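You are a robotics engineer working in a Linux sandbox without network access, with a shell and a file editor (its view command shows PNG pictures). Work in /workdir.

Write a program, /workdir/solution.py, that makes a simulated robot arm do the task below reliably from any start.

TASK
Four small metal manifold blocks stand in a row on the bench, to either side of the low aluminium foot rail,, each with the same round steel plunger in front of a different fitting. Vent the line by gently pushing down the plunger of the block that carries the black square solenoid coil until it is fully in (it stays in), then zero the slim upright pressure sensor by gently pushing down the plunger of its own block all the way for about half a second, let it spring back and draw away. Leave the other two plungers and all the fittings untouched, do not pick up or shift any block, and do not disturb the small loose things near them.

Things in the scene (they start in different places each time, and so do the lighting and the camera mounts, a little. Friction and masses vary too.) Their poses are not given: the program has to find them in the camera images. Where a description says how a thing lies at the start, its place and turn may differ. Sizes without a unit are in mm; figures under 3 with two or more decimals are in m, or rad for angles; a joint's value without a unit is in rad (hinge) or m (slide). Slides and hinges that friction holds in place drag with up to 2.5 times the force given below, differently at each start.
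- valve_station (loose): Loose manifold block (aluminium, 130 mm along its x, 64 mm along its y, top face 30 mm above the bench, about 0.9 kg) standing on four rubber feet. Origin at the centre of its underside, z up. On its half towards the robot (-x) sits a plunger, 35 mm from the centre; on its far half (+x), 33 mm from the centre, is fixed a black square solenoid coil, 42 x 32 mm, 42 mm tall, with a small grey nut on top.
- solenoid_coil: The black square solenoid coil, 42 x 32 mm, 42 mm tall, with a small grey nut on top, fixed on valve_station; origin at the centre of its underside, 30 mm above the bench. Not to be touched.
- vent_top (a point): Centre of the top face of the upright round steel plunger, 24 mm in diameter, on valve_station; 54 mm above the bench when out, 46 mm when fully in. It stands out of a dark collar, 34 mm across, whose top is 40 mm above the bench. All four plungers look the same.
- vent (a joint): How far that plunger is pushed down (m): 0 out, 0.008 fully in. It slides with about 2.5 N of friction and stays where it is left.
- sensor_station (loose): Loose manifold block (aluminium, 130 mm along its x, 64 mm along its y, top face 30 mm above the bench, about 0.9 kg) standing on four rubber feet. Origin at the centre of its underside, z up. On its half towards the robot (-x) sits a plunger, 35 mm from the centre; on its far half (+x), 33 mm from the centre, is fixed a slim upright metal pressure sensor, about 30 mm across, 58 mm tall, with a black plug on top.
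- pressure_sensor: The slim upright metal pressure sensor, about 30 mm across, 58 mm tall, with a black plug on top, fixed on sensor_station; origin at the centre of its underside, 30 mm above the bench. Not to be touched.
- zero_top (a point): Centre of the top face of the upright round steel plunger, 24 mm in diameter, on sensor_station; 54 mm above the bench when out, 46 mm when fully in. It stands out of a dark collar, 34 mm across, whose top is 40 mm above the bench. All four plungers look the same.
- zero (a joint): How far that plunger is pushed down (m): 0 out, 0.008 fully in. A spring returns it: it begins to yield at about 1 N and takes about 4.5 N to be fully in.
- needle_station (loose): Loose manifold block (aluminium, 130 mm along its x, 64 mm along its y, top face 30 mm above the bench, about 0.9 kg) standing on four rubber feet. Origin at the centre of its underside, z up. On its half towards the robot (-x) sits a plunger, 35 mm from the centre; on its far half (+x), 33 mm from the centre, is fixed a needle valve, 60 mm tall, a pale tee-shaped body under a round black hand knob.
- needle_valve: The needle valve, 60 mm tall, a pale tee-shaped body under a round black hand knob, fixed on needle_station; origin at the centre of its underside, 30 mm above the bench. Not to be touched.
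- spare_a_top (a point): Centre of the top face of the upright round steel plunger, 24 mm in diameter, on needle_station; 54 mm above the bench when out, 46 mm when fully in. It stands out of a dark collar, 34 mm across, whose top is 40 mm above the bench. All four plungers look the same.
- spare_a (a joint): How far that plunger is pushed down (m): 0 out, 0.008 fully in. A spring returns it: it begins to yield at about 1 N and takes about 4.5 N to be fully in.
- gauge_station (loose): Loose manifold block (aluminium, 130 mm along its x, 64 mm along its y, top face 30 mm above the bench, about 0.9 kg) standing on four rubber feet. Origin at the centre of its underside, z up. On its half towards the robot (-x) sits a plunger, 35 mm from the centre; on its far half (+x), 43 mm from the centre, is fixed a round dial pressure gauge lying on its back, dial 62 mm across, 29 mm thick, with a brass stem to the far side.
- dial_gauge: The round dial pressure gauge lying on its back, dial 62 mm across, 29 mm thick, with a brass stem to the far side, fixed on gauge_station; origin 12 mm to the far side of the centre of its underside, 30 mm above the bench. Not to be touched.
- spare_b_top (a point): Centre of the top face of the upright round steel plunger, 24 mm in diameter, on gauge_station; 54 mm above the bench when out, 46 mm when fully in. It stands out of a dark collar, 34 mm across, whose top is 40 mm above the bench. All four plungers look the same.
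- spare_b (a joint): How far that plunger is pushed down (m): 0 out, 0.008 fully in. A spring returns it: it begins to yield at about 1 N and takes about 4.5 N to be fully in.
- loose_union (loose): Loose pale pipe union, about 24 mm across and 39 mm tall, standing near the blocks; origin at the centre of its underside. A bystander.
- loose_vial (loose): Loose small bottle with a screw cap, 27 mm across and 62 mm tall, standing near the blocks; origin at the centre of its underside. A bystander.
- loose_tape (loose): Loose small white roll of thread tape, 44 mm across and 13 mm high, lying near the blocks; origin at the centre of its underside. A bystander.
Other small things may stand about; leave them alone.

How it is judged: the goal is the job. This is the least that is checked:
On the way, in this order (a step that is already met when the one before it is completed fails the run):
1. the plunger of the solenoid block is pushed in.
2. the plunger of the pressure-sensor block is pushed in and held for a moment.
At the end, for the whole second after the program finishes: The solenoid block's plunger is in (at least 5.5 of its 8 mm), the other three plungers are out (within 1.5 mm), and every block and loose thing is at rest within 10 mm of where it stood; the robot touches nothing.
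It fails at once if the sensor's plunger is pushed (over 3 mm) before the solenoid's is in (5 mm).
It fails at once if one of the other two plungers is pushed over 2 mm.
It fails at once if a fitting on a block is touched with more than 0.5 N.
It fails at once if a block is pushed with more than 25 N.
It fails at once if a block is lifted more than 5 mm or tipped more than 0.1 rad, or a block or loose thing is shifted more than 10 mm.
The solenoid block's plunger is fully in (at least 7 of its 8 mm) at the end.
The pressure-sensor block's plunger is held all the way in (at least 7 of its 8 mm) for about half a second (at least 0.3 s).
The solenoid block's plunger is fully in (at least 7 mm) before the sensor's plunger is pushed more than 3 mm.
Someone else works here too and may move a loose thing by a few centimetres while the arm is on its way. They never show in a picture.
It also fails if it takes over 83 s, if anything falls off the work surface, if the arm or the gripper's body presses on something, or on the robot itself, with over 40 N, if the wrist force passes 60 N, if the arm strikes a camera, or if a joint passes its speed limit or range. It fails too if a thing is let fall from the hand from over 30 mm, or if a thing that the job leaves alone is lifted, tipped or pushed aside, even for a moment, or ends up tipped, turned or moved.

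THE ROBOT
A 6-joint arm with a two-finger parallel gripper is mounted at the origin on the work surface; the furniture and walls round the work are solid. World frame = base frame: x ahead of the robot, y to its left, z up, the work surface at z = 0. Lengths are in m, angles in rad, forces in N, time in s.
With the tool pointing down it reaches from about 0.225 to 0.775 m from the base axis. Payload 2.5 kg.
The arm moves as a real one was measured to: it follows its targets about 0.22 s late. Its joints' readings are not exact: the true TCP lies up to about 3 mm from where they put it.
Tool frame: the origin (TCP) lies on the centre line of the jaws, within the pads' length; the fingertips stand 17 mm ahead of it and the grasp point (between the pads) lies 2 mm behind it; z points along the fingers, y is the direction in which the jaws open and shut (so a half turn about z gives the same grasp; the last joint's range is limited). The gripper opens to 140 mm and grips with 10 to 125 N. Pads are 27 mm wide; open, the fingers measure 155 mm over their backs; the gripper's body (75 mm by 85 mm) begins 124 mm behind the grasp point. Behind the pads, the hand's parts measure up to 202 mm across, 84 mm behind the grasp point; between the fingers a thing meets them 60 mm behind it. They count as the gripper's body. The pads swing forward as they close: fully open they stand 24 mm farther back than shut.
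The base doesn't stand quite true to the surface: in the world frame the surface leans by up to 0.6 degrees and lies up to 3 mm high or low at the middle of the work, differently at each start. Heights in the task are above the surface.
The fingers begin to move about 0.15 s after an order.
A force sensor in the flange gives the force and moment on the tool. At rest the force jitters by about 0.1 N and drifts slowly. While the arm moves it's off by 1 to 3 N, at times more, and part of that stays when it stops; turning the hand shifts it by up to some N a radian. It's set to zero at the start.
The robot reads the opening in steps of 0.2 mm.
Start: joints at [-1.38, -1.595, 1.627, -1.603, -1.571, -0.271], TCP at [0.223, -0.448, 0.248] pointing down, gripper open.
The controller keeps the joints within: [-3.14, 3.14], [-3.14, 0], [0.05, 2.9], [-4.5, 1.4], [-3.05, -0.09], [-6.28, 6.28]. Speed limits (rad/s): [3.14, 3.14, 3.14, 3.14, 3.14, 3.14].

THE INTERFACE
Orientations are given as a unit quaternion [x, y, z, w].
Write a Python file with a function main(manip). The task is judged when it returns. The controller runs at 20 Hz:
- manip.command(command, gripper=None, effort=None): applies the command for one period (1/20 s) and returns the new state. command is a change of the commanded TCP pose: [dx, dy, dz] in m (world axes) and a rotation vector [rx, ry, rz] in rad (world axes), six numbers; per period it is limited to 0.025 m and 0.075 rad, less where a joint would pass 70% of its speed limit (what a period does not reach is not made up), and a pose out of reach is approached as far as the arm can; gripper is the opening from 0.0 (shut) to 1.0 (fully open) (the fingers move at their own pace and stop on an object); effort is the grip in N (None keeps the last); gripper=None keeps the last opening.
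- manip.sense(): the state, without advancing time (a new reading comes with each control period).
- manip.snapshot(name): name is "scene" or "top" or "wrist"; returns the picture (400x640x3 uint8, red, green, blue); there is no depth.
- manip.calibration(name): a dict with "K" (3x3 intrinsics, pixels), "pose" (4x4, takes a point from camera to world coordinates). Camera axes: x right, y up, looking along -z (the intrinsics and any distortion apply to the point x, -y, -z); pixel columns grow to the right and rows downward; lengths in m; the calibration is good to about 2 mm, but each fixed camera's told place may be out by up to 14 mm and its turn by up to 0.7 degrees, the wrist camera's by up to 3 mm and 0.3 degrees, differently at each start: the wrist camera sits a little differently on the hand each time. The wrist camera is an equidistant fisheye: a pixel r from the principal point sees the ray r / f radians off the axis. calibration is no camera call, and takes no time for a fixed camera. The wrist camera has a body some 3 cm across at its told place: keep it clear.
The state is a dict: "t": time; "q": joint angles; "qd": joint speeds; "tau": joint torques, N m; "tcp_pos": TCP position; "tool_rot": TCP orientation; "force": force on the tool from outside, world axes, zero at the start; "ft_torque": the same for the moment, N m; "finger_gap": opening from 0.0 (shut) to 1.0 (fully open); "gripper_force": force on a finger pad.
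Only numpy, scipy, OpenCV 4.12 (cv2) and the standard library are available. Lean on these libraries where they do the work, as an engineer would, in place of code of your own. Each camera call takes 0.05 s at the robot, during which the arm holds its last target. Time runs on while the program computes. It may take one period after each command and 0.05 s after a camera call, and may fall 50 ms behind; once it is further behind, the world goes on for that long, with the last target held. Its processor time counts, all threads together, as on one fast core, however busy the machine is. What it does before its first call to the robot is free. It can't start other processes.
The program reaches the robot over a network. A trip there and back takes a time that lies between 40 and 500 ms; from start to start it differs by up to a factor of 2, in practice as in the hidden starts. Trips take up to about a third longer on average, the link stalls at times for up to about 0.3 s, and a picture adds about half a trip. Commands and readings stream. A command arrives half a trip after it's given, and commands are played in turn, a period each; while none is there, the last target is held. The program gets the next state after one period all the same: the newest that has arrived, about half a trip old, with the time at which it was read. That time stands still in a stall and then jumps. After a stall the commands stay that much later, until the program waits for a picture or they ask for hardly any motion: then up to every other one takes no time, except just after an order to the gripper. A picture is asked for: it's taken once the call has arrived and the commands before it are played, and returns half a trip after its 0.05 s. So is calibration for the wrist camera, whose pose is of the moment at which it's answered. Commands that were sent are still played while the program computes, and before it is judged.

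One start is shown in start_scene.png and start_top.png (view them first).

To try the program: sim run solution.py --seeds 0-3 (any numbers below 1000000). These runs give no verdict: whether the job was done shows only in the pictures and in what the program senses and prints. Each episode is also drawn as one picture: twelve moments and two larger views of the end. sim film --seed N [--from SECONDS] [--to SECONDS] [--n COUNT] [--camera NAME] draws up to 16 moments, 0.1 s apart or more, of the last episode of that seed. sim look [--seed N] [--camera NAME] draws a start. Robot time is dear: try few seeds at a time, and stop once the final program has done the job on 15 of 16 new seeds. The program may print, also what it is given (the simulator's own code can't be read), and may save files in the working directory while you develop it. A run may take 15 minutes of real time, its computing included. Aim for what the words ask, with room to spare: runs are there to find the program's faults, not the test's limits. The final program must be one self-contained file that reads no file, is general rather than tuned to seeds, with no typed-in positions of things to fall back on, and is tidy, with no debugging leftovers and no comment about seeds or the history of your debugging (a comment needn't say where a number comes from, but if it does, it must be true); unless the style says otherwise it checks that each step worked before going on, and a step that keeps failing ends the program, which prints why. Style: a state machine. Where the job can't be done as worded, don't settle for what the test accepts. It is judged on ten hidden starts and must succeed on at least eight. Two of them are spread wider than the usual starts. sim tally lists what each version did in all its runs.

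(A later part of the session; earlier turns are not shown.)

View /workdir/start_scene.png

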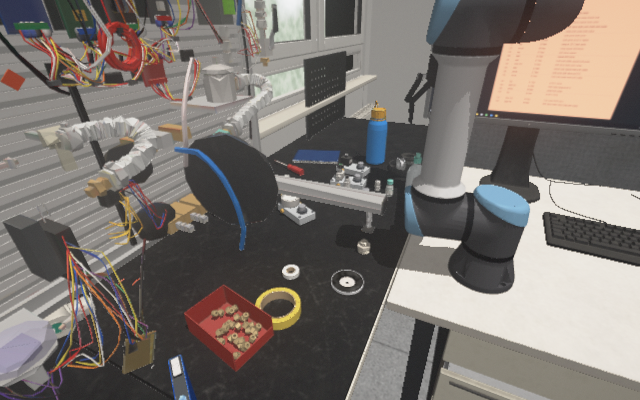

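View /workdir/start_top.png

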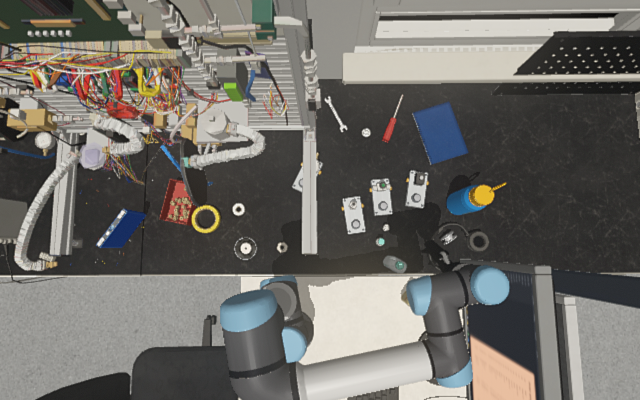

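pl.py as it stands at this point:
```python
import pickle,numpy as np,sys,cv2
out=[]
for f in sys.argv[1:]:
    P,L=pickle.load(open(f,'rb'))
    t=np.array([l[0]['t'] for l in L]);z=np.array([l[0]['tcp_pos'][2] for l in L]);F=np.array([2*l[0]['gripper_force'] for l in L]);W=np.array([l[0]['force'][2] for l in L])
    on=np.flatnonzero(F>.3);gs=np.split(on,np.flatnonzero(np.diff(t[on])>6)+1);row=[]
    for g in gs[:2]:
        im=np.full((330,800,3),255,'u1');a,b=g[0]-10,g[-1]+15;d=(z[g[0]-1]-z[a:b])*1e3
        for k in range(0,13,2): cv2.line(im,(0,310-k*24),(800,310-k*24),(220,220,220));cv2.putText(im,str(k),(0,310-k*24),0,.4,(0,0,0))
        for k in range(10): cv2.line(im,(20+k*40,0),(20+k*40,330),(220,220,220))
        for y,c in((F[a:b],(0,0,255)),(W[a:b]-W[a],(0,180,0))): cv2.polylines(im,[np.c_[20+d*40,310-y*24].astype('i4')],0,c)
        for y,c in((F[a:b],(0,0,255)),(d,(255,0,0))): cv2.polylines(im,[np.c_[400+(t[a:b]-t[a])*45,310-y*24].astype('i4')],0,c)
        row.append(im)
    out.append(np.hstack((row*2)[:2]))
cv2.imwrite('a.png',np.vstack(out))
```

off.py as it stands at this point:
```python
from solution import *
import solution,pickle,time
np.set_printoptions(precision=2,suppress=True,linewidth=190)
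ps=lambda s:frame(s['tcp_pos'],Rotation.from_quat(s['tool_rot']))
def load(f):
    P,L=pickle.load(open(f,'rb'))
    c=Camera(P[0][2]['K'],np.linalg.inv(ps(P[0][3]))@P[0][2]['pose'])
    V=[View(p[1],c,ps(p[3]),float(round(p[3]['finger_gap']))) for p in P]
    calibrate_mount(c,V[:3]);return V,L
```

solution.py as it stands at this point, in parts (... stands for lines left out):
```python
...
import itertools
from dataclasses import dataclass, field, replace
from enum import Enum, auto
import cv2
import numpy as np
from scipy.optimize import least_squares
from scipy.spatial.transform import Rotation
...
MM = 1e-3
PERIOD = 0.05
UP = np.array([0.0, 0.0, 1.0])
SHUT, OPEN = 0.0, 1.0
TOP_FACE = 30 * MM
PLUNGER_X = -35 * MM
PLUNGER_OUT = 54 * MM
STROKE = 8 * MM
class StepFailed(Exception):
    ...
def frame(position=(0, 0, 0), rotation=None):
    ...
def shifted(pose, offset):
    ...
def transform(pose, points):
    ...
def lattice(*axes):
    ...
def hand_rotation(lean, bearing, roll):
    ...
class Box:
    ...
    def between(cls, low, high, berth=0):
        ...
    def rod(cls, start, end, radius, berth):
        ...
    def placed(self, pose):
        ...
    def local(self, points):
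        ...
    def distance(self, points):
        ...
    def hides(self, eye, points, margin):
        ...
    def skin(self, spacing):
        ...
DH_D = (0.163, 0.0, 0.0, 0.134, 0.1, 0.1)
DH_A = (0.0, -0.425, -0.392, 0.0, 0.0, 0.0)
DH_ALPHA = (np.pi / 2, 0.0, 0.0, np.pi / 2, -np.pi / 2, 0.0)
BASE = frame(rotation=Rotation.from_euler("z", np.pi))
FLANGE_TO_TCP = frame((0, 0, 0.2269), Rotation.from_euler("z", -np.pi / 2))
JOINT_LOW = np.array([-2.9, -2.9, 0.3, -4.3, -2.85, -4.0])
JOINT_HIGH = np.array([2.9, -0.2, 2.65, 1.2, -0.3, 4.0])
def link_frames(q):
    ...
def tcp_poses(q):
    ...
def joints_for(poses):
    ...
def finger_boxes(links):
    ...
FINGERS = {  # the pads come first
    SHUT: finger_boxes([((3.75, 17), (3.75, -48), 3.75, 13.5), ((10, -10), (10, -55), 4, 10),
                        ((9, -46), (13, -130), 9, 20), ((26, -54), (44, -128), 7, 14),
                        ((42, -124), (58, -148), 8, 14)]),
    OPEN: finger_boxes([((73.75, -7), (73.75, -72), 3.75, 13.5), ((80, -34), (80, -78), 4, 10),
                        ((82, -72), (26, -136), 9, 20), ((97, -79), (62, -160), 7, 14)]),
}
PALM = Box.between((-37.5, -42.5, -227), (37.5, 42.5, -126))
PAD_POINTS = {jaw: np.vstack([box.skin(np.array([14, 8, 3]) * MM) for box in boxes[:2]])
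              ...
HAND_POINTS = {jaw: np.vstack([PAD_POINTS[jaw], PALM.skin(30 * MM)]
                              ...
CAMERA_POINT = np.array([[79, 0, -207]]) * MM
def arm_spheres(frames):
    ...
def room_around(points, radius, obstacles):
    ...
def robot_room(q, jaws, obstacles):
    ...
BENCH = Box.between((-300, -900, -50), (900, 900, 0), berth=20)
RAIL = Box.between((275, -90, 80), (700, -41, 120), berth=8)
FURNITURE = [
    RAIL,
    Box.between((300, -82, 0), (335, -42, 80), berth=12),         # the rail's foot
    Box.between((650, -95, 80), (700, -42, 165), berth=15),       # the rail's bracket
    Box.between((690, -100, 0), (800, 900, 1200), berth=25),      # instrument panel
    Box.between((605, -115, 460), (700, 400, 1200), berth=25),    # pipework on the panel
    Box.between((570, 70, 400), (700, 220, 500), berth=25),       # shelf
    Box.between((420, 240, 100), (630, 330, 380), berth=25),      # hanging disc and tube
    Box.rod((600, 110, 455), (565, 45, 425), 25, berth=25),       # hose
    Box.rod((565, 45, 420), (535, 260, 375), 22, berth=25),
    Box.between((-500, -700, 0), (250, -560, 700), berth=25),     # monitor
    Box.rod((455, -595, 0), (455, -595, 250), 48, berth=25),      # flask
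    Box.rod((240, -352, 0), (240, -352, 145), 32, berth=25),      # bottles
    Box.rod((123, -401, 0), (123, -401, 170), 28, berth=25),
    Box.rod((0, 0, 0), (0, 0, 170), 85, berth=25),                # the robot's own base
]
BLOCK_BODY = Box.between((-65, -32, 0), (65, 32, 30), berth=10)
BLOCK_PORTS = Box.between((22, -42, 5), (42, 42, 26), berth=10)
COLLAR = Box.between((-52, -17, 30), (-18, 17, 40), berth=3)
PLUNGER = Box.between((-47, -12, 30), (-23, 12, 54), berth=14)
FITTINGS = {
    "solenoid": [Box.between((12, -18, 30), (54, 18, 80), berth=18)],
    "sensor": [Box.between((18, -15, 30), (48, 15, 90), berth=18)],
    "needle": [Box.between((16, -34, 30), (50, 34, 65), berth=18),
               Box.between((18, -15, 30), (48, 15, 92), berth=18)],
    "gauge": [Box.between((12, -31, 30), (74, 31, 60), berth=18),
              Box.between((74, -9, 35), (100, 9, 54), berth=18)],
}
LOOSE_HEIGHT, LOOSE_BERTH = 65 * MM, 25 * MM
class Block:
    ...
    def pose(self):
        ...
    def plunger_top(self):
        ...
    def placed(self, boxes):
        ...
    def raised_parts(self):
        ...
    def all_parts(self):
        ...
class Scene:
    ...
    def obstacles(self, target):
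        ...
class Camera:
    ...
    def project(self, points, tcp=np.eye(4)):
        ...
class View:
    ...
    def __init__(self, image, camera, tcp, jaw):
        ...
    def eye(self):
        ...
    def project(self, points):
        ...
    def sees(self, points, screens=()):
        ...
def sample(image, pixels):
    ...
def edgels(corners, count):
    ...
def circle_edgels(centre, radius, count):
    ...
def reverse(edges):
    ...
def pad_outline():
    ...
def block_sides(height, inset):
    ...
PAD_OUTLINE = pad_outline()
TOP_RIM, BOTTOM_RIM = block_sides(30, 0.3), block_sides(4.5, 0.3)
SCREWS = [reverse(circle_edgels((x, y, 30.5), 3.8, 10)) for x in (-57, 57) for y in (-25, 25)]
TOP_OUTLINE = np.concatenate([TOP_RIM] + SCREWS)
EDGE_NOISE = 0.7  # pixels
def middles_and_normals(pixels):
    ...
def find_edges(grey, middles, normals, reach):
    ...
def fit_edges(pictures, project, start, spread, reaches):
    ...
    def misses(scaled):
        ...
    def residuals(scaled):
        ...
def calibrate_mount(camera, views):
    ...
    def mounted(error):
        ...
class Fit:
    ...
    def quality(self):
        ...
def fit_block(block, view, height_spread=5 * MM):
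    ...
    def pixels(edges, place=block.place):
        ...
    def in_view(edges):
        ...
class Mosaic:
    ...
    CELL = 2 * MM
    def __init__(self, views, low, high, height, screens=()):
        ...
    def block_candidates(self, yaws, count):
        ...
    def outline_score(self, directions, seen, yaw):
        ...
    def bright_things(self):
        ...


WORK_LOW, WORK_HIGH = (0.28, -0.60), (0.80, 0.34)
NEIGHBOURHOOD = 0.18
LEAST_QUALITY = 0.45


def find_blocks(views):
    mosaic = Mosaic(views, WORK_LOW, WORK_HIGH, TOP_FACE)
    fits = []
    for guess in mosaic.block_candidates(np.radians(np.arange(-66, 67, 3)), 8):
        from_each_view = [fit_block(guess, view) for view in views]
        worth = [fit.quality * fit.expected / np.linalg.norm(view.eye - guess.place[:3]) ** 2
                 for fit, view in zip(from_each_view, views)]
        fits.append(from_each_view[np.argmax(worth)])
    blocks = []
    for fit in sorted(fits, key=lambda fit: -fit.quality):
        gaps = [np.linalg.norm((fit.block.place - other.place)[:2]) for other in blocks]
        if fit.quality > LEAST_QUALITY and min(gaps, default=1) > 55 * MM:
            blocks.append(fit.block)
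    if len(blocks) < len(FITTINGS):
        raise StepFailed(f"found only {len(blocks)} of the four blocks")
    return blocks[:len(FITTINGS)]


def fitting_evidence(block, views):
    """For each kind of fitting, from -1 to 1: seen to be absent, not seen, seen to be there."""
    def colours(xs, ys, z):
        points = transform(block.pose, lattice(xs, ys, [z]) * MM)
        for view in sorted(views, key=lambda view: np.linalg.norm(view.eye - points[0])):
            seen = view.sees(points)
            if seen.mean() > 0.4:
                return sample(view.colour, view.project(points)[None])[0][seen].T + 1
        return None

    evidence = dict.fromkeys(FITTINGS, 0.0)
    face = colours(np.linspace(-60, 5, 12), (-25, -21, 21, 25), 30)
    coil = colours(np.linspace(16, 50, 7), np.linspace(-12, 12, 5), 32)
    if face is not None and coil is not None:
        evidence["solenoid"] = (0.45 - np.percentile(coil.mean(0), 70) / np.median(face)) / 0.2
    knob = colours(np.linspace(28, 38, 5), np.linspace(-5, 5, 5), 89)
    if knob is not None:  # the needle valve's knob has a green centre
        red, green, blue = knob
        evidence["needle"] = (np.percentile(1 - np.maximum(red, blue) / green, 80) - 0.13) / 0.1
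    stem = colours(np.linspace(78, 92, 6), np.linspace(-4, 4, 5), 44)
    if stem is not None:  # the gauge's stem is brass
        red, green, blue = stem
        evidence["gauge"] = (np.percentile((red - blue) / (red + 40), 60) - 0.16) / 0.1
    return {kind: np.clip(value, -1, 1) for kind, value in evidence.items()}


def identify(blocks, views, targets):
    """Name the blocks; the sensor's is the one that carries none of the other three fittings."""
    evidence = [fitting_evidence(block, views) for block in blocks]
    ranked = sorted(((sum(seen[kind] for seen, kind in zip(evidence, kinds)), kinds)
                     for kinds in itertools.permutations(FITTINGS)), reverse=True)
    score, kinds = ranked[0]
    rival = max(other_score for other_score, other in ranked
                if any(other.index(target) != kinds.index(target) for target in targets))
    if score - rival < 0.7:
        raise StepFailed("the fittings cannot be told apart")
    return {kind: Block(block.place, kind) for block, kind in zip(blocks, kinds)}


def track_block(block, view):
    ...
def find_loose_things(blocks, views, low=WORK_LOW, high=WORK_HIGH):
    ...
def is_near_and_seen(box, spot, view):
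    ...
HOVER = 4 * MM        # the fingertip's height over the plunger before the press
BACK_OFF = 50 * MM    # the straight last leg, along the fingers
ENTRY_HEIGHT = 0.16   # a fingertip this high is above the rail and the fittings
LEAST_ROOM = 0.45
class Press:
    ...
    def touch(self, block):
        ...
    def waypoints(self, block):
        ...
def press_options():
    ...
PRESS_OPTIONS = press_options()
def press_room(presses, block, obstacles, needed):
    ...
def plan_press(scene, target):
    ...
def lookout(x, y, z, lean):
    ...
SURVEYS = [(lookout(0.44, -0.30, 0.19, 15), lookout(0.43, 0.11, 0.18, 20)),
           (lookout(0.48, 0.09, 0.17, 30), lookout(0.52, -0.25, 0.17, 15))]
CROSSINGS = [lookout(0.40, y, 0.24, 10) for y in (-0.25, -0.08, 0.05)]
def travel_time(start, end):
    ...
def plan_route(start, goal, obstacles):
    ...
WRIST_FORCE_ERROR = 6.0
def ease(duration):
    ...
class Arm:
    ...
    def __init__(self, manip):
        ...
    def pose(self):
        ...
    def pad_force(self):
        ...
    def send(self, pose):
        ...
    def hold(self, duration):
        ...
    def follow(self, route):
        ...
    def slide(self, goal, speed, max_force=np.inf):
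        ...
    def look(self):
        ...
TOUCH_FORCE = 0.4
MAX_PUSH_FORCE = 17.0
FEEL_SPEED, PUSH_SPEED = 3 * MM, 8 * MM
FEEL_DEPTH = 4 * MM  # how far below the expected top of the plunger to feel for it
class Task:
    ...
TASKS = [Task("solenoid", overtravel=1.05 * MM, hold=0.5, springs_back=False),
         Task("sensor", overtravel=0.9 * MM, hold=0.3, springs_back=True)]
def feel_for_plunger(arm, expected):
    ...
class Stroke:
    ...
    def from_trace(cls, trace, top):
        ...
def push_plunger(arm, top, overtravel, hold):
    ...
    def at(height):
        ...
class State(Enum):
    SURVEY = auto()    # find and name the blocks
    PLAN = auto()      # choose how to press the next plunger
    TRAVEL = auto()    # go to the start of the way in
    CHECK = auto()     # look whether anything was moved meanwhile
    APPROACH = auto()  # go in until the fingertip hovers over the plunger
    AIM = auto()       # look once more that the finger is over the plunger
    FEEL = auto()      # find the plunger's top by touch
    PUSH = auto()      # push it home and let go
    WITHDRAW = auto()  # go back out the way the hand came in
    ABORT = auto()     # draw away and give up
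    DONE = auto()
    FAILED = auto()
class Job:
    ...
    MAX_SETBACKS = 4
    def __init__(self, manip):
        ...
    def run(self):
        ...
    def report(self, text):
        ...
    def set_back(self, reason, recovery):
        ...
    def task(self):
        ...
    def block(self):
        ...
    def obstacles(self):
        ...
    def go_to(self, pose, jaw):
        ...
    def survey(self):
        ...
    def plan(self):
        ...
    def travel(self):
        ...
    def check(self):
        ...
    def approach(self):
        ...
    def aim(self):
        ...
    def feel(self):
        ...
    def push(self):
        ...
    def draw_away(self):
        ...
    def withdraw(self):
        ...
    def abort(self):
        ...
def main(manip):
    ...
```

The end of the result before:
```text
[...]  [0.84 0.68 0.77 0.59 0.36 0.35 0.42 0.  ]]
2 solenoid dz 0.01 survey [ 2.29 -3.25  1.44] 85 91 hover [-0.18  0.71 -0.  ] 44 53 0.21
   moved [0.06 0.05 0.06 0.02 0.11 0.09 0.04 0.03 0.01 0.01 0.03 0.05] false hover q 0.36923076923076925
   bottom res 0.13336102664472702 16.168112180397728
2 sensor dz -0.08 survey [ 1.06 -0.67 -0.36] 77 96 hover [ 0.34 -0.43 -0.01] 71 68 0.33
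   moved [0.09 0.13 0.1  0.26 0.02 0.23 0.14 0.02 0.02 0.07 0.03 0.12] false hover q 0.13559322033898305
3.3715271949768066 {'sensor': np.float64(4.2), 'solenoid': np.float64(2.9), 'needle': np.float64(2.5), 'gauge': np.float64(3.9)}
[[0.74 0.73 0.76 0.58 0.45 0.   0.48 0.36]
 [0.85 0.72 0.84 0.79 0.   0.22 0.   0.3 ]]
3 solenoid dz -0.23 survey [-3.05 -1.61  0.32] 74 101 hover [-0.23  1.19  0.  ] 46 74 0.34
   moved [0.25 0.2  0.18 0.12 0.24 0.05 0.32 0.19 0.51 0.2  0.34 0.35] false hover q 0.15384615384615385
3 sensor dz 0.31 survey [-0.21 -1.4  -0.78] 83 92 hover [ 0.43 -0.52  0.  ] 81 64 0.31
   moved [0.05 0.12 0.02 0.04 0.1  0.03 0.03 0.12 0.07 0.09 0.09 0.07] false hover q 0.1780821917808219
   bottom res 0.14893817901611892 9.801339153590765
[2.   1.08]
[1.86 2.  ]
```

```bash
cd /workdir; python3 - <<'E'
s=open('solution.py').read()
def rep(a,b):
    global s
    assert s.count(a)==1,a
    s=s.replace(a,b)
a=s.index("def find_blocks");b=s.index("def fitting_evidence")
s=s[:a]+'''def fit_in_best_view(block, views):
    """The block as placed by the view that shows it best, and the best quality of any view."""
    fits = [fit_block(block, view, height_spread=2 * MM) for view in views]
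    worth = [fit.quality * fit.expected / np.linalg.norm(view.eye - block.place[:3]) ** 2
             for fit, view in zip(fits, views)]
    return fits[np.argmax(worth)].block, max(fit.quality for fit in fits)


def find_blocks(views):
    mosaic = Mosaic(views, WORK_LOW, WORK_HIGH, TOP_FACE)
    guesses = mosaic.block_candidates(np.radians(np.arange(-68, 69, 4)), 7)
    fits = [fit_in_best_view(guess, views) for guess in guesses]
    blocks = []
    for block, quality in sorted(fits, key=lambda fit: -fit[1]):
        gaps = [np.linalg.norm((block.place - other.place)[:2]) for other in blocks]
        if quality > LEAST_QUALITY and min(gaps, default=1) > 55 * MM:
            blocks.append(block)
    if len(blocks) < len(FITTINGS):
        raise StepFailed(f"found only {len(blocks)} of the four blocks")
    return blocks[:len(FITTINGS)]


'''+s[b:]
rep("    return {kind: Block(block.place, kind) for block, kind in zip(blocks, kinds)}","    return {kind: fit_in_best_view(replace(block, kind=kind), views)[0]\n            for block, kind in zip(blocks, kinds)}")
open('solution.py','w').write(s)
E
cat solution.py hook.py > dev.py; sim run dev.py --seeds 11,20,25,27,10,2,16,22 | grep -v 'drawn'
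```

```text
seed 11: ran (40.57 s, 3.57 s of it while the program computed)
  peaks (forces smoothed over 0.04 s; joint_speed as a share of its limit): {'wrist_N': 11.23, 'joint_speed': 0.32}
  printed:
      7.1 s  gauge block at x, y, z, yaw = [0.615 0.137 0.001 0.365]
      7.1 s  needle block at x, y, z, yaw = [ 0.505 -0.174 -0.002 -0.047]
      7.1 s  sensor block at x, y, z, yaw = [ 0.506 -0.446  0.001  0.108]
      7.1 s  solenoid block at x, y, z, yaw = [ 0.549 -0.083 -0.002 -0.062]
      7.1 s  pressing the solenoid block's plunger with one finger, 60 degrees from upright
       dz 0.23 mm room 0.51 [ 0.5173 -0.0811  0.0523]
     21.9 s  pushed 8.5 mm with up to 10.7 N, fully in for 1.05 s, followed the finger back to 8.0 mm
     24.5 s  pressing the sensor block's plunger with shut fingers, 0 degrees from upright
       dz -1.22 mm room 1.60 [ 0.4706 -0.4501  0.0552]
     36.8 s  pushed 8.2 mm with up to 8.0 N, fully in for 0.73 s, followed the finger back to 0.6 mm
     38.9 s  the job is done
    saved d/r005.pk
seed 20: ran (39.98 s, 2.85 s of it while the program computed)
  peaks (forces smoothed over 0.04 s; joint_speed as a share of its limit): {'wrist_N': 12.04, 'joint_speed': 0.26}
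  printed:
      7.7 s  gauge block at x, y, z, yaw = [ 0.47  -0.382  0.001 -0.143]
      7.7 s  needle block at x, y, z, yaw = [ 0.635 -0.252  0.001 -0.247]
      7.7 s  sensor block at x, y, z, yaw = [ 0.499 -0.181 -0.     0.631]
      7.7 s  solenoid block at x, y, z, yaw = [0.541 0.112 0.002 0.451]
      7.7 s  pressing the solenoid block's plunger with shut fingers, 20 degrees from upright
       dz -0.72 mm room 1.48 [0.5096 0.0951 0.0558]
     21.5 s  pushed 8.6 mm with up to 10.6 N, fully in for 1.08 s, followed the finger back to 8.0 mm
     23.7 s  pressing the sensor block's plunger with shut fingers, 0 degrees from upright
       dz -1.22 mm room 1.60 [ 0.4711 -0.2038  0.0582]
     36.1 s  pushed 8.4 mm with up to 10.0 N, fully in for 0.89 s, followed the finger back to 0.1 mm
     38.2 s  the job is done
    saved d/r004.pk
seed 25: ran (46.5 s, 3.92 s of it while the program computed)
  peaks (forces smoothed over 0.04 s; joint_speed as a share of its limit): {'wrist_N': 20.89, 'joint_speed': 0.22}
  printed:
      7.8 s  SURVEY failed: the fittings cannot be told apart
     14.2 s  gauge block at x, y, z, yaw = [ 0.572 -0.304  0.003 -0.142]
     14.2 s  needle block at x, y, z, yaw = [ 0.458 -0.073 -0.     0.301]
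     14.2 s  sensor block at x, y, z, yaw = [0.6   0.068 0.    0.057]
     14.2 s  solenoid block at x, y, z, yaw = [ 0.401 -0.229  0.002 -0.07 ]
     14.2 s  pressing the solenoid block's plunger with shut fingers, 0 degrees from upright
       dz -0.85 mm room 1.60 [ 0.3625 -0.2255  0.0582]
     28.0 s  pushed 8.4 mm with up to 19.2 N, fully in for 1.04 s, followed the finger back to 8.0 mm
     30.1 s  pressing the sensor block's plunger with shut fingers, 30 degrees from upright
       dz -0.80 mm room 1.29 [0.5648 0.0654 0.0552]
     42.4 s  pushed 8.5 mm with up to 8.0 N, fully in for 0.66 s, followed the finger back to 0.6 mm
     44.7 s  the job is done
    saved d/r007.pk
seed 27: ran (41.44 s, 3.34 s of it while the program computed)
  peaks (forces smoothed over 0.04 s; joint_speed as a share of its limit): {'wrist_N': 8.95, 'joint_speed': 0.28}
  printed:
      7.1 s  gauge block at x, y, z, yaw = [ 0.469 -0.236  0.004  0.258]
      7.1 s  needle block at x, y, z, yaw = [0.456 0.036 0.004 0.195]
      7.1 s  sensor block at x, y, z, yaw = [ 0.537 -0.358  0.004 -0.239]
      7.1 s  solenoid block at x, y, z, yaw = [ 0.601 -0.067  0.001  0.459]
      7.1 s  pressing the solenoid block's plunger with one finger, 65 degrees from upright
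       dz -0.81 mm room 1.36 [ 0.5719 -0.0863  0.059 ]
     23.1 s  pushed 8.5 mm with up to 8.8 N, fully in for 1.03 s, followed the finger back to 8.0 mm
     25.7 s  pressing the sensor block's plunger with shut fingers, 0 degrees from upright
       dz -0.68 mm room 1.60 [ 0.5035 -0.3503  0.0573]
     37.6 s  pushed 8.3 mm with up to 7.9 N, fully in for 0.66 s, followed the finger back to 0.4 mm
     39.8 s  the job is done
    saved d/r006.pk
seed 10: ran (48.95 s, 3.5 s of it while the program computed)
  peaks (forces smoothed over 0.04 s; joint_speed as a share of its limit): {'wrist_N': 14.64, 'joint_speed': 0.23}
  printed:
      7.6 s  gauge block at x, y, z, yaw = [0.54  0.121 0.005 0.707]
      7.6 s  needle block at x, y, z, yaw = [ 0.591 -0.338  0.002 -0.27 ]
      7.6 s  sensor block at x, y, z, yaw = [ 0.581 -0.051 -0.001  0.711]
      7.6 s  solenoid block at x, y, z, yaw = [ 0.572 -0.183  0.001 -0.072]
      7.6 s  pressing the solenoid block's plunger with shut fingers, 0 degrees from upright
       dz 0.09 mm room 1.26 [ 0.5383 -0.1806  0.0563]
     22.5 s  pushed 8.3 mm with up to 13.3 N, fully in for 1.05 s, followed the finger back to 8.0 mm
     24.7 s  pressing the sensor block's plunger with one finger, 50 degrees from upright
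       dz 2.23 mm room 0.91 [ 0.5569 -0.0818  0.0512]
     36.4 s  pushed 8.6 mm with up to 3.1 N, fully in for 0.74 s, followed the finger back to 0.7 mm
     36.4 s  the end stop was not felt
     40.5 s  pushed 8.9 mm with up to 3.4 N, fully in for 0.94 s, followed the finger back to 0.1 mm
     40.5 s  the end stop was not felt
     44.7 s  pushed 9.1 mm with up to 4.2 N, fully in for 1.07 s, followed the finger back to 0.4 mm
     47.2 s  the job is done
    saved d/r010.pk
seed 2: ran (37.53 s, 2.97 s of it while the program computed)
  peaks (forces smoothed over 0.04 s; joint_speed as a share of its limit): {'wrist_N': 19.76, 'joint_speed': 0.22}
  printed:
      6.9 s  gauge block at x, y, z, yaw = [ 0.506 -0.308  0.001 -0.178]
      6.9 s  needle block at x, y, z, yaw = [ 0.59   0.162  0.002 -0.249]
      6.9 s  sensor block at x, y, z, yaw = [ 0.641 -0.231 -0.    -0.436]
      6.9 s  solenoid block at x, y, z, yaw = [ 0.471 -0.167 -0.001  0.237]
      6.9 s  pressing the solenoid block's plunger with shut fingers, 0 degrees from upright
       dz -0.50 mm room 1.60 [ 0.438  -0.1749  0.0548]
     20.6 s  pushed 8.3 mm with up to 18.1 N, fully in for 1.20 s, followed the finger back to 8.0 mm
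     22.8 s  pressing the sensor block's plunger with shut fingers, 0 degrees from upright
       dz -0.49 mm room 1.27 [ 0.6107 -0.2165  0.055 ]
     33.7 s  pushed 8.3 mm with up to 7.7 N, fully in for 0.69 s, followed the finger back to 0.2 mm
     35.8 s  the job is done
    saved d/r008.pk
seed 16: ran (40.69 s, 2.93 s of it while the program computed)
  peaks (forces smoothed over 0.04 s; joint_speed as a share of its limit): {'wrist_N': 11.17, 'joint_speed': 0.31}
  printed:
      7.2 s  gauge block at x, y, z, yaw = [ 0.595 -0.319  0.004  0.04 ]
      7.2 s  needle block at x, y, z, yaw = [ 0.433 -0.284  0.002  0.035]
      7.2 s  sensor block at x, y, z, yaw = [0.522 0.111 0.003 0.637]
      7.2 s  solenoid block at x, y, z, yaw = [ 0.518 -0.089  0.002  0.308]
      7.2 s  pressing the solenoid block's plunger with shut fingers, 40 degrees from upright
       dz -0.13 mm room 1.34 [ 0.4867 -0.101   0.0576]
     21.8 s  pushed 8.5 mm with up to 10.6 N, fully in for 1.07 s, followed the finger back to 8.0 mm
     24.2 s  pressing the sensor block's plunger with shut fingers, 10 degrees from upright
       dz 0.99 mm room 1.17 [0.4944 0.0899 0.0563]
     36.7 s  pushed 8.5 mm with up to 8.4 N, fully in for 0.74 s, followed the finger back to 0.2 mm
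     38.9 s  the job is done
    saved d/r009.pk
seed 22: ran (38.73 s, 3.02 s of it while the program computed)
  peaks (forces smoothed over 0.04 s; joint_speed as a share of its limit): {'wrist_N': 19.96, 'joint_speed': 0.22}
  printed:
      7.4 s  gauge block at x, y, z, yaw = [0.589 0.087 0.001 0.42 ]
      7.4 s  needle block at x, y, z, yaw = [ 0.553 -0.272  0.002  0.022]
      7.4 s  sensor block at x, y, z, yaw = [ 0.568 -0.396  0.001 -0.053]
      7.4 s  solenoid block at x, y, z, yaw = [ 0.464 -0.149 -0.001  0.082]
      7.4 s  pressing the solenoid block's plunger with shut fingers, 0 degrees from upright
       dz -0.49 mm room 1.60 [ 0.4298 -0.1521  0.055 ]
     21.2 s  pushed 8.3 mm with up to 18.3 N, fully in for 1.09 s, followed the finger back to 8.0 mm
     23.4 s  pressing the sensor block's plunger with shut fingers, 0 degrees from upright
       dz -0.07 mm room 1.60 [ 0.5321 -0.3956  0.055 ]
     34.9 s  pushed 8.3 mm with up to 7.9 N, fully in for 0.72 s, followed the finger back to 0.4 mm
     37.0 s  the job is done
    saved d/r011.pk
8 run
```

```bash
cd /workdir; python3 pl.py d/r010.pk d/r007.pk d/r005.pk; cat > t13.py <<'E'
from off import *
V,L=load('d/r007.pk')
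for vs in (V[1:3],V[3:5]):
  for b in find_blocks(vs): print(b.place,{a:round(float(v),2) for a,v in fitting_evidence(b,vs).items()})
ims=[v.colour[...,::-1].astype('u1') for v in V[1:3]]
V,L=load('d/r010.pk');B=identify(find_blocks(V[1:3]),V[1:3],['solenoid','sensor'])
b=track_block(B['sensor'],V[5]);print(B['sensor'].plunger_top*1e3,b.plunger_top*1e3,fit_block(b,V[5]))
row=[]
for v in V[5:7]:
    vis=v.sees(transform(b.pose,TOP_OUTLINE.mean(1)),b.raised_parts());m=v.project(transform(b.pose,TOP_OUTLINE.mean(1)))
    c=np.maximum(m.mean(0).astype(int)-[80,100],0)
    im=cv2.resize(v.colour[c[1]:c[1]+200,c[0]:c[0]+160,::-1].astype('u1'),None,fx=4,fy=4,interpolation=cv2.INTER_CUBIC)
    for a in m[vis]: cv2.circle(im,((a-c+.5)*4).astype(int),2,(0,0,255),-1)
    for a in v.project(transform(b.pose,circle_edgels((-35,0,54),12,24).mean(1))): cv2.circle(im,((a-c+.5)*4).astype(int),1,(0,255,0),-1)
    row.append(im)
cv2.imwrite('m.png',np.vstack([np.hstack(ims),np.hstack(row)]))
print(V[6].tcp)
E
python3 t13.py
```

View /workdir/m.png

View /workdir/a.png

```text
[ 0.57 -0.3   0.   -0.15] {'solenoid': -1.0, 'sensor': 0.0, 'needle': -1.0, 'gauge': 0.94}
[ 0.4  -0.23  0.   -0.06] {'solenoid': -0.46, 'sensor': 0.0, 'needle': -1.0, 'gauge': -1.0}
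[ 0.46 -0.08 -0.    0.47] {'solenoid': -1.0, 'sensor': 0.0, 'needle': 0.0, 'gauge': -1.0}
[0.6  0.07 0.   0.06] {'solenoid': -1.0, 'sensor': 0.0, 'needle': -1.0, 'gauge': -1.0}
[ 0.57 -0.3   0.   -0.14] {'solenoid': -1.0, 'sensor': 0.0, 'needle': -1.0, 'gauge': 0.91}
[0.6  0.07 0.   0.06] {'solenoid': -1.0, 'sensor': 0.0, 'needle': -1.0, 'gauge': -1.0}
[ 0.4  -0.23  0.   -0.07] {'solenoid': 1.0, 'sensor': 0.0, 'needle': -1.0, 'gauge': -1.0}
[ 0.46 -0.1   0.    0.69] {'solenoid': 0.0, 'sensor': 0.0, 'needle': 0.0, 'gauge': -1.0}
[554.29 -73.61  53.18] [549.84 -73.13  53.45] Fit(block=Block(place=array([ 0.58, -0.05, -0.  ,  0.71]), kind='sensor'), found=np.int64(34), expected=37)
[[ 1.   -0.   -0.    0.56]
 [-0.   -0.64  0.77 -0.03]
 [-0.   -0.77 -0.64  0.11]
 [ 0.    0.    0.    1.  ]]
```

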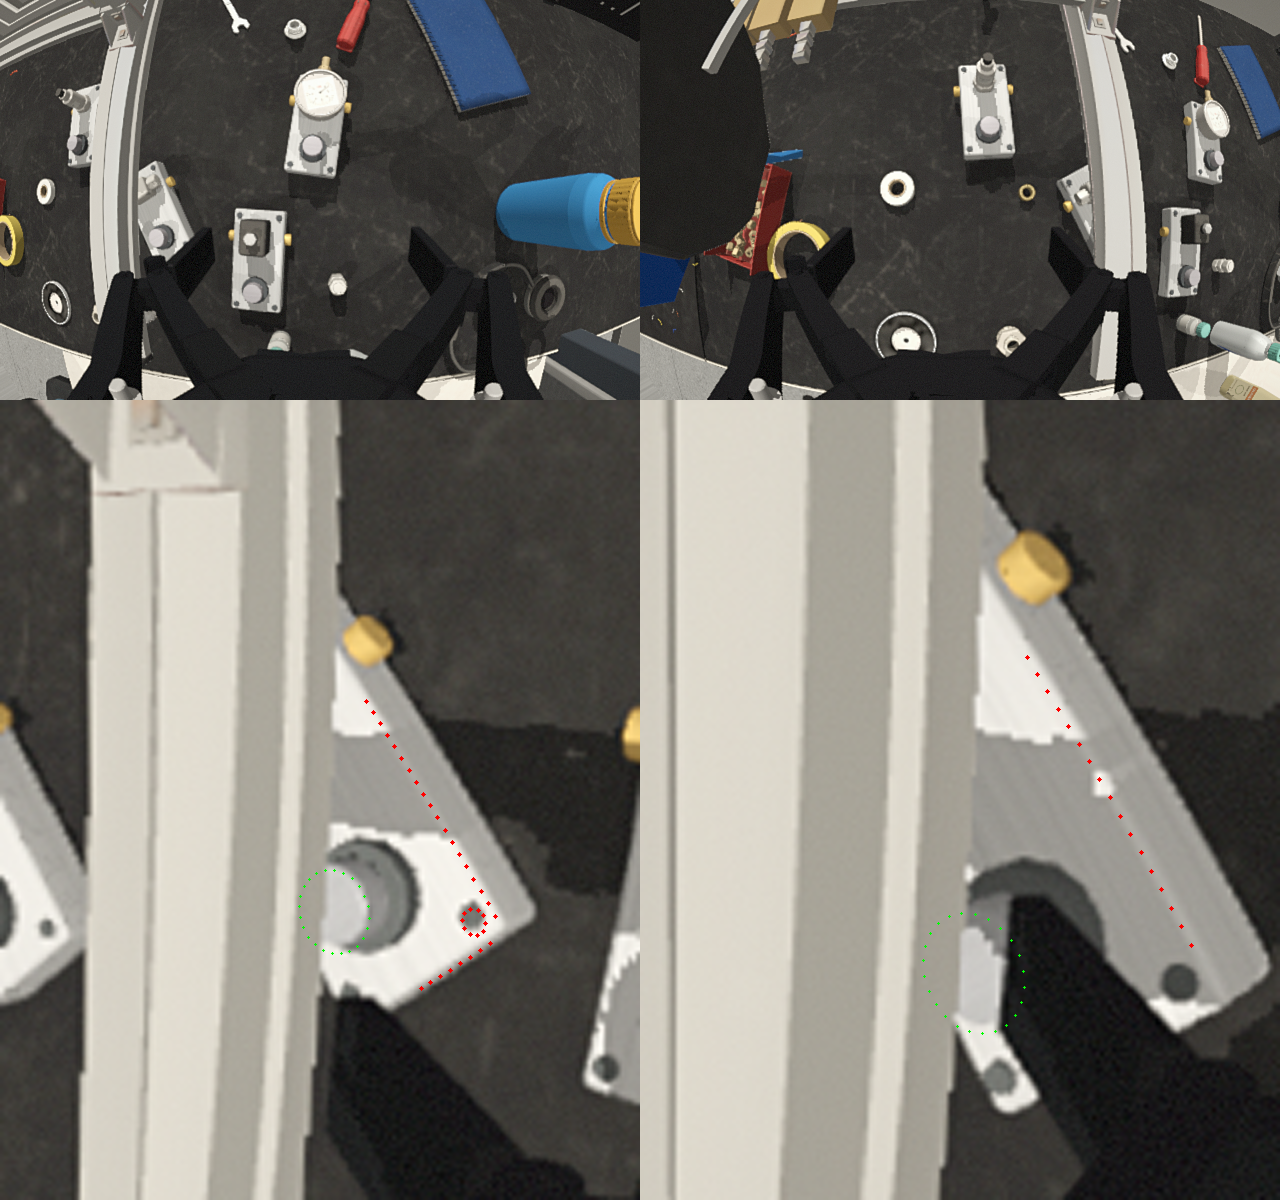

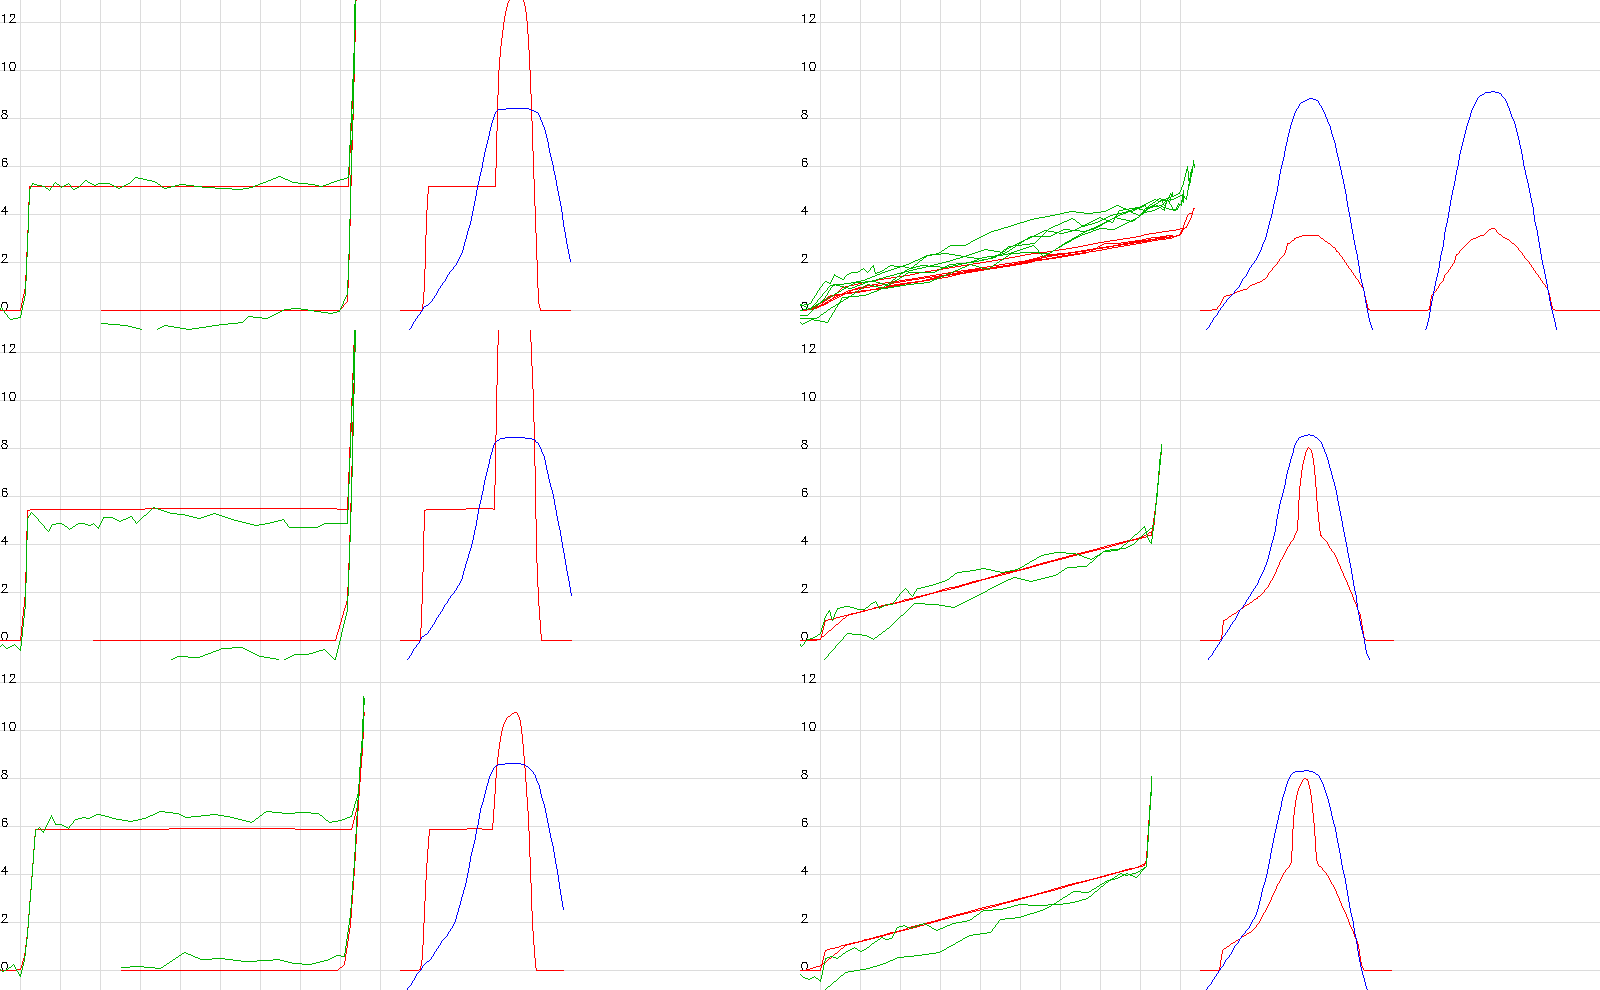

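```bash
cd /workdir; cat > t14.py <<'E'
from off import *
from scipy.optimize import nnls
A=[];Y=[];I=[]
for n in range(12):
    P,L=pickle.load(open('d/r%03d.pk'%n,'rb'))
    t=np.array([l[0]['t'] for l in L]);z=np.array([l[0]['tcp_pos'][2] for l in L]);F=np.array([2*l[0]['gripper_force'] for l in L]);c=np.array([l[1][2] for l in L])
    on=np.flatnonzero(F>.4)
    for g in np.split(on,np.flatnonzero(np.diff(t[on])>6)+1):
        if n==10 and t[g[0]]>25: continue
        top=max((z[g[0]-1]+z[g[0]])/2,z[g[0]-1]-.0002);k=g[F[g].argmax()];over=(top-c[g[0]:g[-1]].min()-.008)*1e3
        q=L[k][0]['q'];fr=link_frames(q[None]);tip=ps(L[k][0])[:3,3]
        J=np.array([np.cross(f[0,:3,2],tip-f[0,:3,3])[2] for f in fr[:6]])
        A.append([F[k]*(J[1]**2+J[2]**2),F[k]*(J[3:]**2).sum(),F[k],1]);Y.append(over);I.append((n,F[k],(top-z[k])*1e3-8,*np.abs(J[1:5])))
A=np.array(A);Y=np.array(Y);x,_=nnls(A,Y);print(x*1000)
print(np.c_[I,Y,A@x,(Y-x[3])/(A[:,:3]@x[:3]/A[:,2])])
for n in range(12):
    V,L=load('d/r%03d.pk'%n);vs=V[3:5] if n==7 else V[1:3];B=identify(find_blocks(vs),vs,['solenoid']);vs=V[1:3];o=[]
    for k in FITTINGS:
        b=B[k]
        def col(xs,ys,z):
            pts=transform(b.pose,lattice(xs,ys,[z])*MM)
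            for v in sorted(vs,key=lambda v:np.linalg.norm(v.eye-pts[0])):
                s=v.sees(pts)
                if s.mean()>.4: return sample(v.grey,v.project(pts)[None])[0][s]
            return np.array([np.nan])
        face=col(np.linspace(-60,5,12),(-25,-21,21,25),30);coil=col(np.linspace(16,50,7),np.linspace(-12,12,5),32)
        o.append(np.r_[np.percentile(coil,(50,70))/np.median(face),np.percentile(coil,50)/np.percentile(face,85)])
    print(n,*o)
E
python3 t14.py
```

```text
[ 17.44 482.97  24.26 531.01]
[[ 0.   20.18  0.68  0.47  0.39  0.2   0.2   1.95  1.96 20.05]
 [ 0.   23.97  0.72  0.42  0.44  0.1   0.    1.58  1.38 29.62]
 [ 1.    6.98  0.34  0.44  0.31  0.04  0.15  0.7   0.82  4.14]
 [ 1.    6.69  0.24  0.5   0.44  0.1   0.    0.55  0.78  0.51]
 [ 2.    9.16  0.52  0.48  0.25  0.04  0.16  1.    0.92 11.1 ]
 [ 2.    7.89  0.4   0.51  0.49  0.18  0.07  0.85  0.93  6.24]
 [ 3.    9.4   0.29  0.64  0.46  0.1   0.    1.    0.91 11.77]
 [ 3.    5.37  0.38  0.59  0.5   0.27  0.07  0.85  0.92  4.4 ]
 [ 4.   10.58  0.55  0.46  0.45  0.12  0.11  1.05  1.   11.63]
 [ 4.   10.    0.36  0.5   0.44  0.1   0.    0.9   0.9  10.02]
 [ 5.   10.72  0.54  0.38  0.24  0.08  0.17  1.05  1.02 11.46]
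 [ 5.    8.    0.23  0.64  0.46  0.1   0.    0.9   0.85  9.25]
 [ 6.    8.84  0.47  0.45  0.21  0.14  0.12  1.05  0.94 11.29]
 [ 6.    7.86  0.32  0.6   0.45  0.1   0.    0.9   0.84  9.47]
 [ 7.   19.23  0.37  0.41  0.44  0.1   0.    1.05  1.21 14.67]
 [ 7.    8.04  0.47  0.49  0.4   0.07  0.16  0.9   0.9   8.03]
 [ 8.   18.13  0.3   0.45  0.44  0.1   0.    1.05  1.18 14.39]
 [ 8.    7.75  0.31  0.63  0.46  0.1   0.    0.9   0.84  9.27]
 [ 9.   10.59  0.55  0.41  0.27  0.07  0.12  1.05  0.93 13.63]
 [ 9.    8.36  0.47  0.48  0.47  0.14  0.04  0.9   0.89  8.65]
 [10.   13.26  0.33  0.55  0.45  0.1   0.    1.05  1.03 13.69]
 [11.   18.33  0.34  0.44  0.44  0.1   0.    1.05  1.19 14.5 ]
 [11.    7.85  0.27  0.65  0.46  0.1   0.    0.9   0.85  9.18]]
0 [0.1 0.1 0.1] [0.8 1.  0.8] [0.71 0.89 0.71] [1.24 1.24 1.  ]
1 [0.1  0.11 0.1 ] [0.79 0.93 0.79] [0.6  0.83 0.6 ] [1. 1. 1.]
2 [0.15 0.23 0.13] [0.64 0.82 0.63] [0.71 0.94 0.69] [1.14 1.16 1.02]
3 [0.32 0.39 0.31] [0.84 0.95 0.83] [0.54 0.79 0.53] [1.05 1.07 1.03]
4 [0.47 0.5  0.47] [0.94 1.   0.88] [0.82 0.99 0.8 ] [1.09 1.1  1.07]
5 [0.18 0.4  0.13] [0.79 0.91 0.76] [0.72 0.73 0.7 ] [1.09 1.1  1.04]
6 [0.11 0.44 0.11] [0.64 0.77 0.64] [0.56 0.7  0.56] [1.06 1.06 1.04]
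7 [0.54 0.55 0.49] [0.64 0.74 0.62] [1.25 1.27 0.84] [1.17 1.18 1.09]
8 [0.22 0.42 0.21] [0.5  0.84 0.49] [0.61 0.85 0.59] [1.09 1.09 1.05]
9 [0.17 0.27 0.17] [0.72 0.89 0.72] [0.75 1.05 0.7 ] [1. 1. 1.]
10 [0.38 0.43 0.36] [0.56 0.82 0.56] [0.61 0.87 0.59] [1.01 1.02 1.  ]
11 [0.32 0.36 0.32] [0.73 0.96 0.73] [0.56 0.83 0.56] [1.   1.   0.99]
```

```bash
cd /workdir; sed -e 's/for n in range(12):\n    V/XX/' t14.py | sed -n '1,/^print(np.c_/p' | sed -e 's/for n in range(12)/for n in range(1,12)/; s/A.append(.*;Y.append/A.append([F[k]*(J[1]**2+J[2]**2),F[k]*J[3]**2,F[k]*J[4]**2,F[k]*J[5]**2,F[k],1]);Y.append/; s/^print(np.c_.*/print(np.c_[I,Y,A@x,(Y-x[-1])\/(A[:,:-1]@x[:-1]\/A[:,-2])])/' > t15.py; python3 t15.py
```

```text
[6.92e+01 3.31e+02 1.15e+03 1.79e+32 2.82e+00 4.88e+02]
[[ 1.    6.98  0.34  0.44  0.31  0.04  0.15  0.7   0.84  4.25]
 [ 1.    6.69  0.24  0.5   0.44  0.1   0.    0.55  0.74  1.66]
 [ 2.    9.16  0.52  0.48  0.25  0.04  0.16  1.    0.98  9.6 ]
 [ 2.    7.89  0.4   0.51  0.49  0.18  0.07  0.85  0.91  6.69]
 [ 3.    9.4   0.29  0.64  0.46  0.1   0.    1.    0.95 10.52]
 [ 3.    5.37  0.38  0.59  0.5   0.27  0.07  0.85  0.89  4.84]
 [ 4.   10.58  0.55  0.46  0.45  0.12  0.11  1.05  1.02 11.13]
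 [ 4.   10.    0.36  0.5   0.44  0.1   0.    0.9   0.85 11.23]
 [ 5.   10.72  0.54  0.38  0.24  0.08  0.17  1.05  1.09  9.96]
 [ 5.    8.    0.23  0.64  0.46  0.1   0.    0.9   0.88  8.44]
 [ 6.    8.84  0.47  0.45  0.21  0.14  0.12  1.05  0.88 12.52]
 [ 6.    7.86  0.32  0.6   0.45  0.1   0.    0.9   0.84  9.12]
 [ 7.   19.23  0.37  0.41  0.44  0.1   0.    1.05  1.08 18.13]
 [ 7.    8.04  0.47  0.49  0.4   0.07  0.16  0.9   0.98  6.75]
 [ 8.   18.13  0.3   0.45  0.44  0.1   0.    1.05  1.1  16.71]
 [ 8.    7.75  0.31  0.63  0.46  0.1   0.    0.9   0.86  8.5 ]
 [ 9.   10.59  0.55  0.41  0.27  0.07  0.12  1.05  0.91 14.1 ]
 [ 9.    8.36  0.47  0.48  0.47  0.14  0.04  0.9   0.84  9.74]
 [10.   13.26  0.33  0.55  0.45  0.1   0.    1.05  1.03 13.69]
 [11.   18.33  0.34  0.44  0.44  0.1   0.    1.05  1.09 17.23]
 [11.    7.85  0.27  0.65  0.46  0.1   0.    0.9   0.88  8.23]]
```

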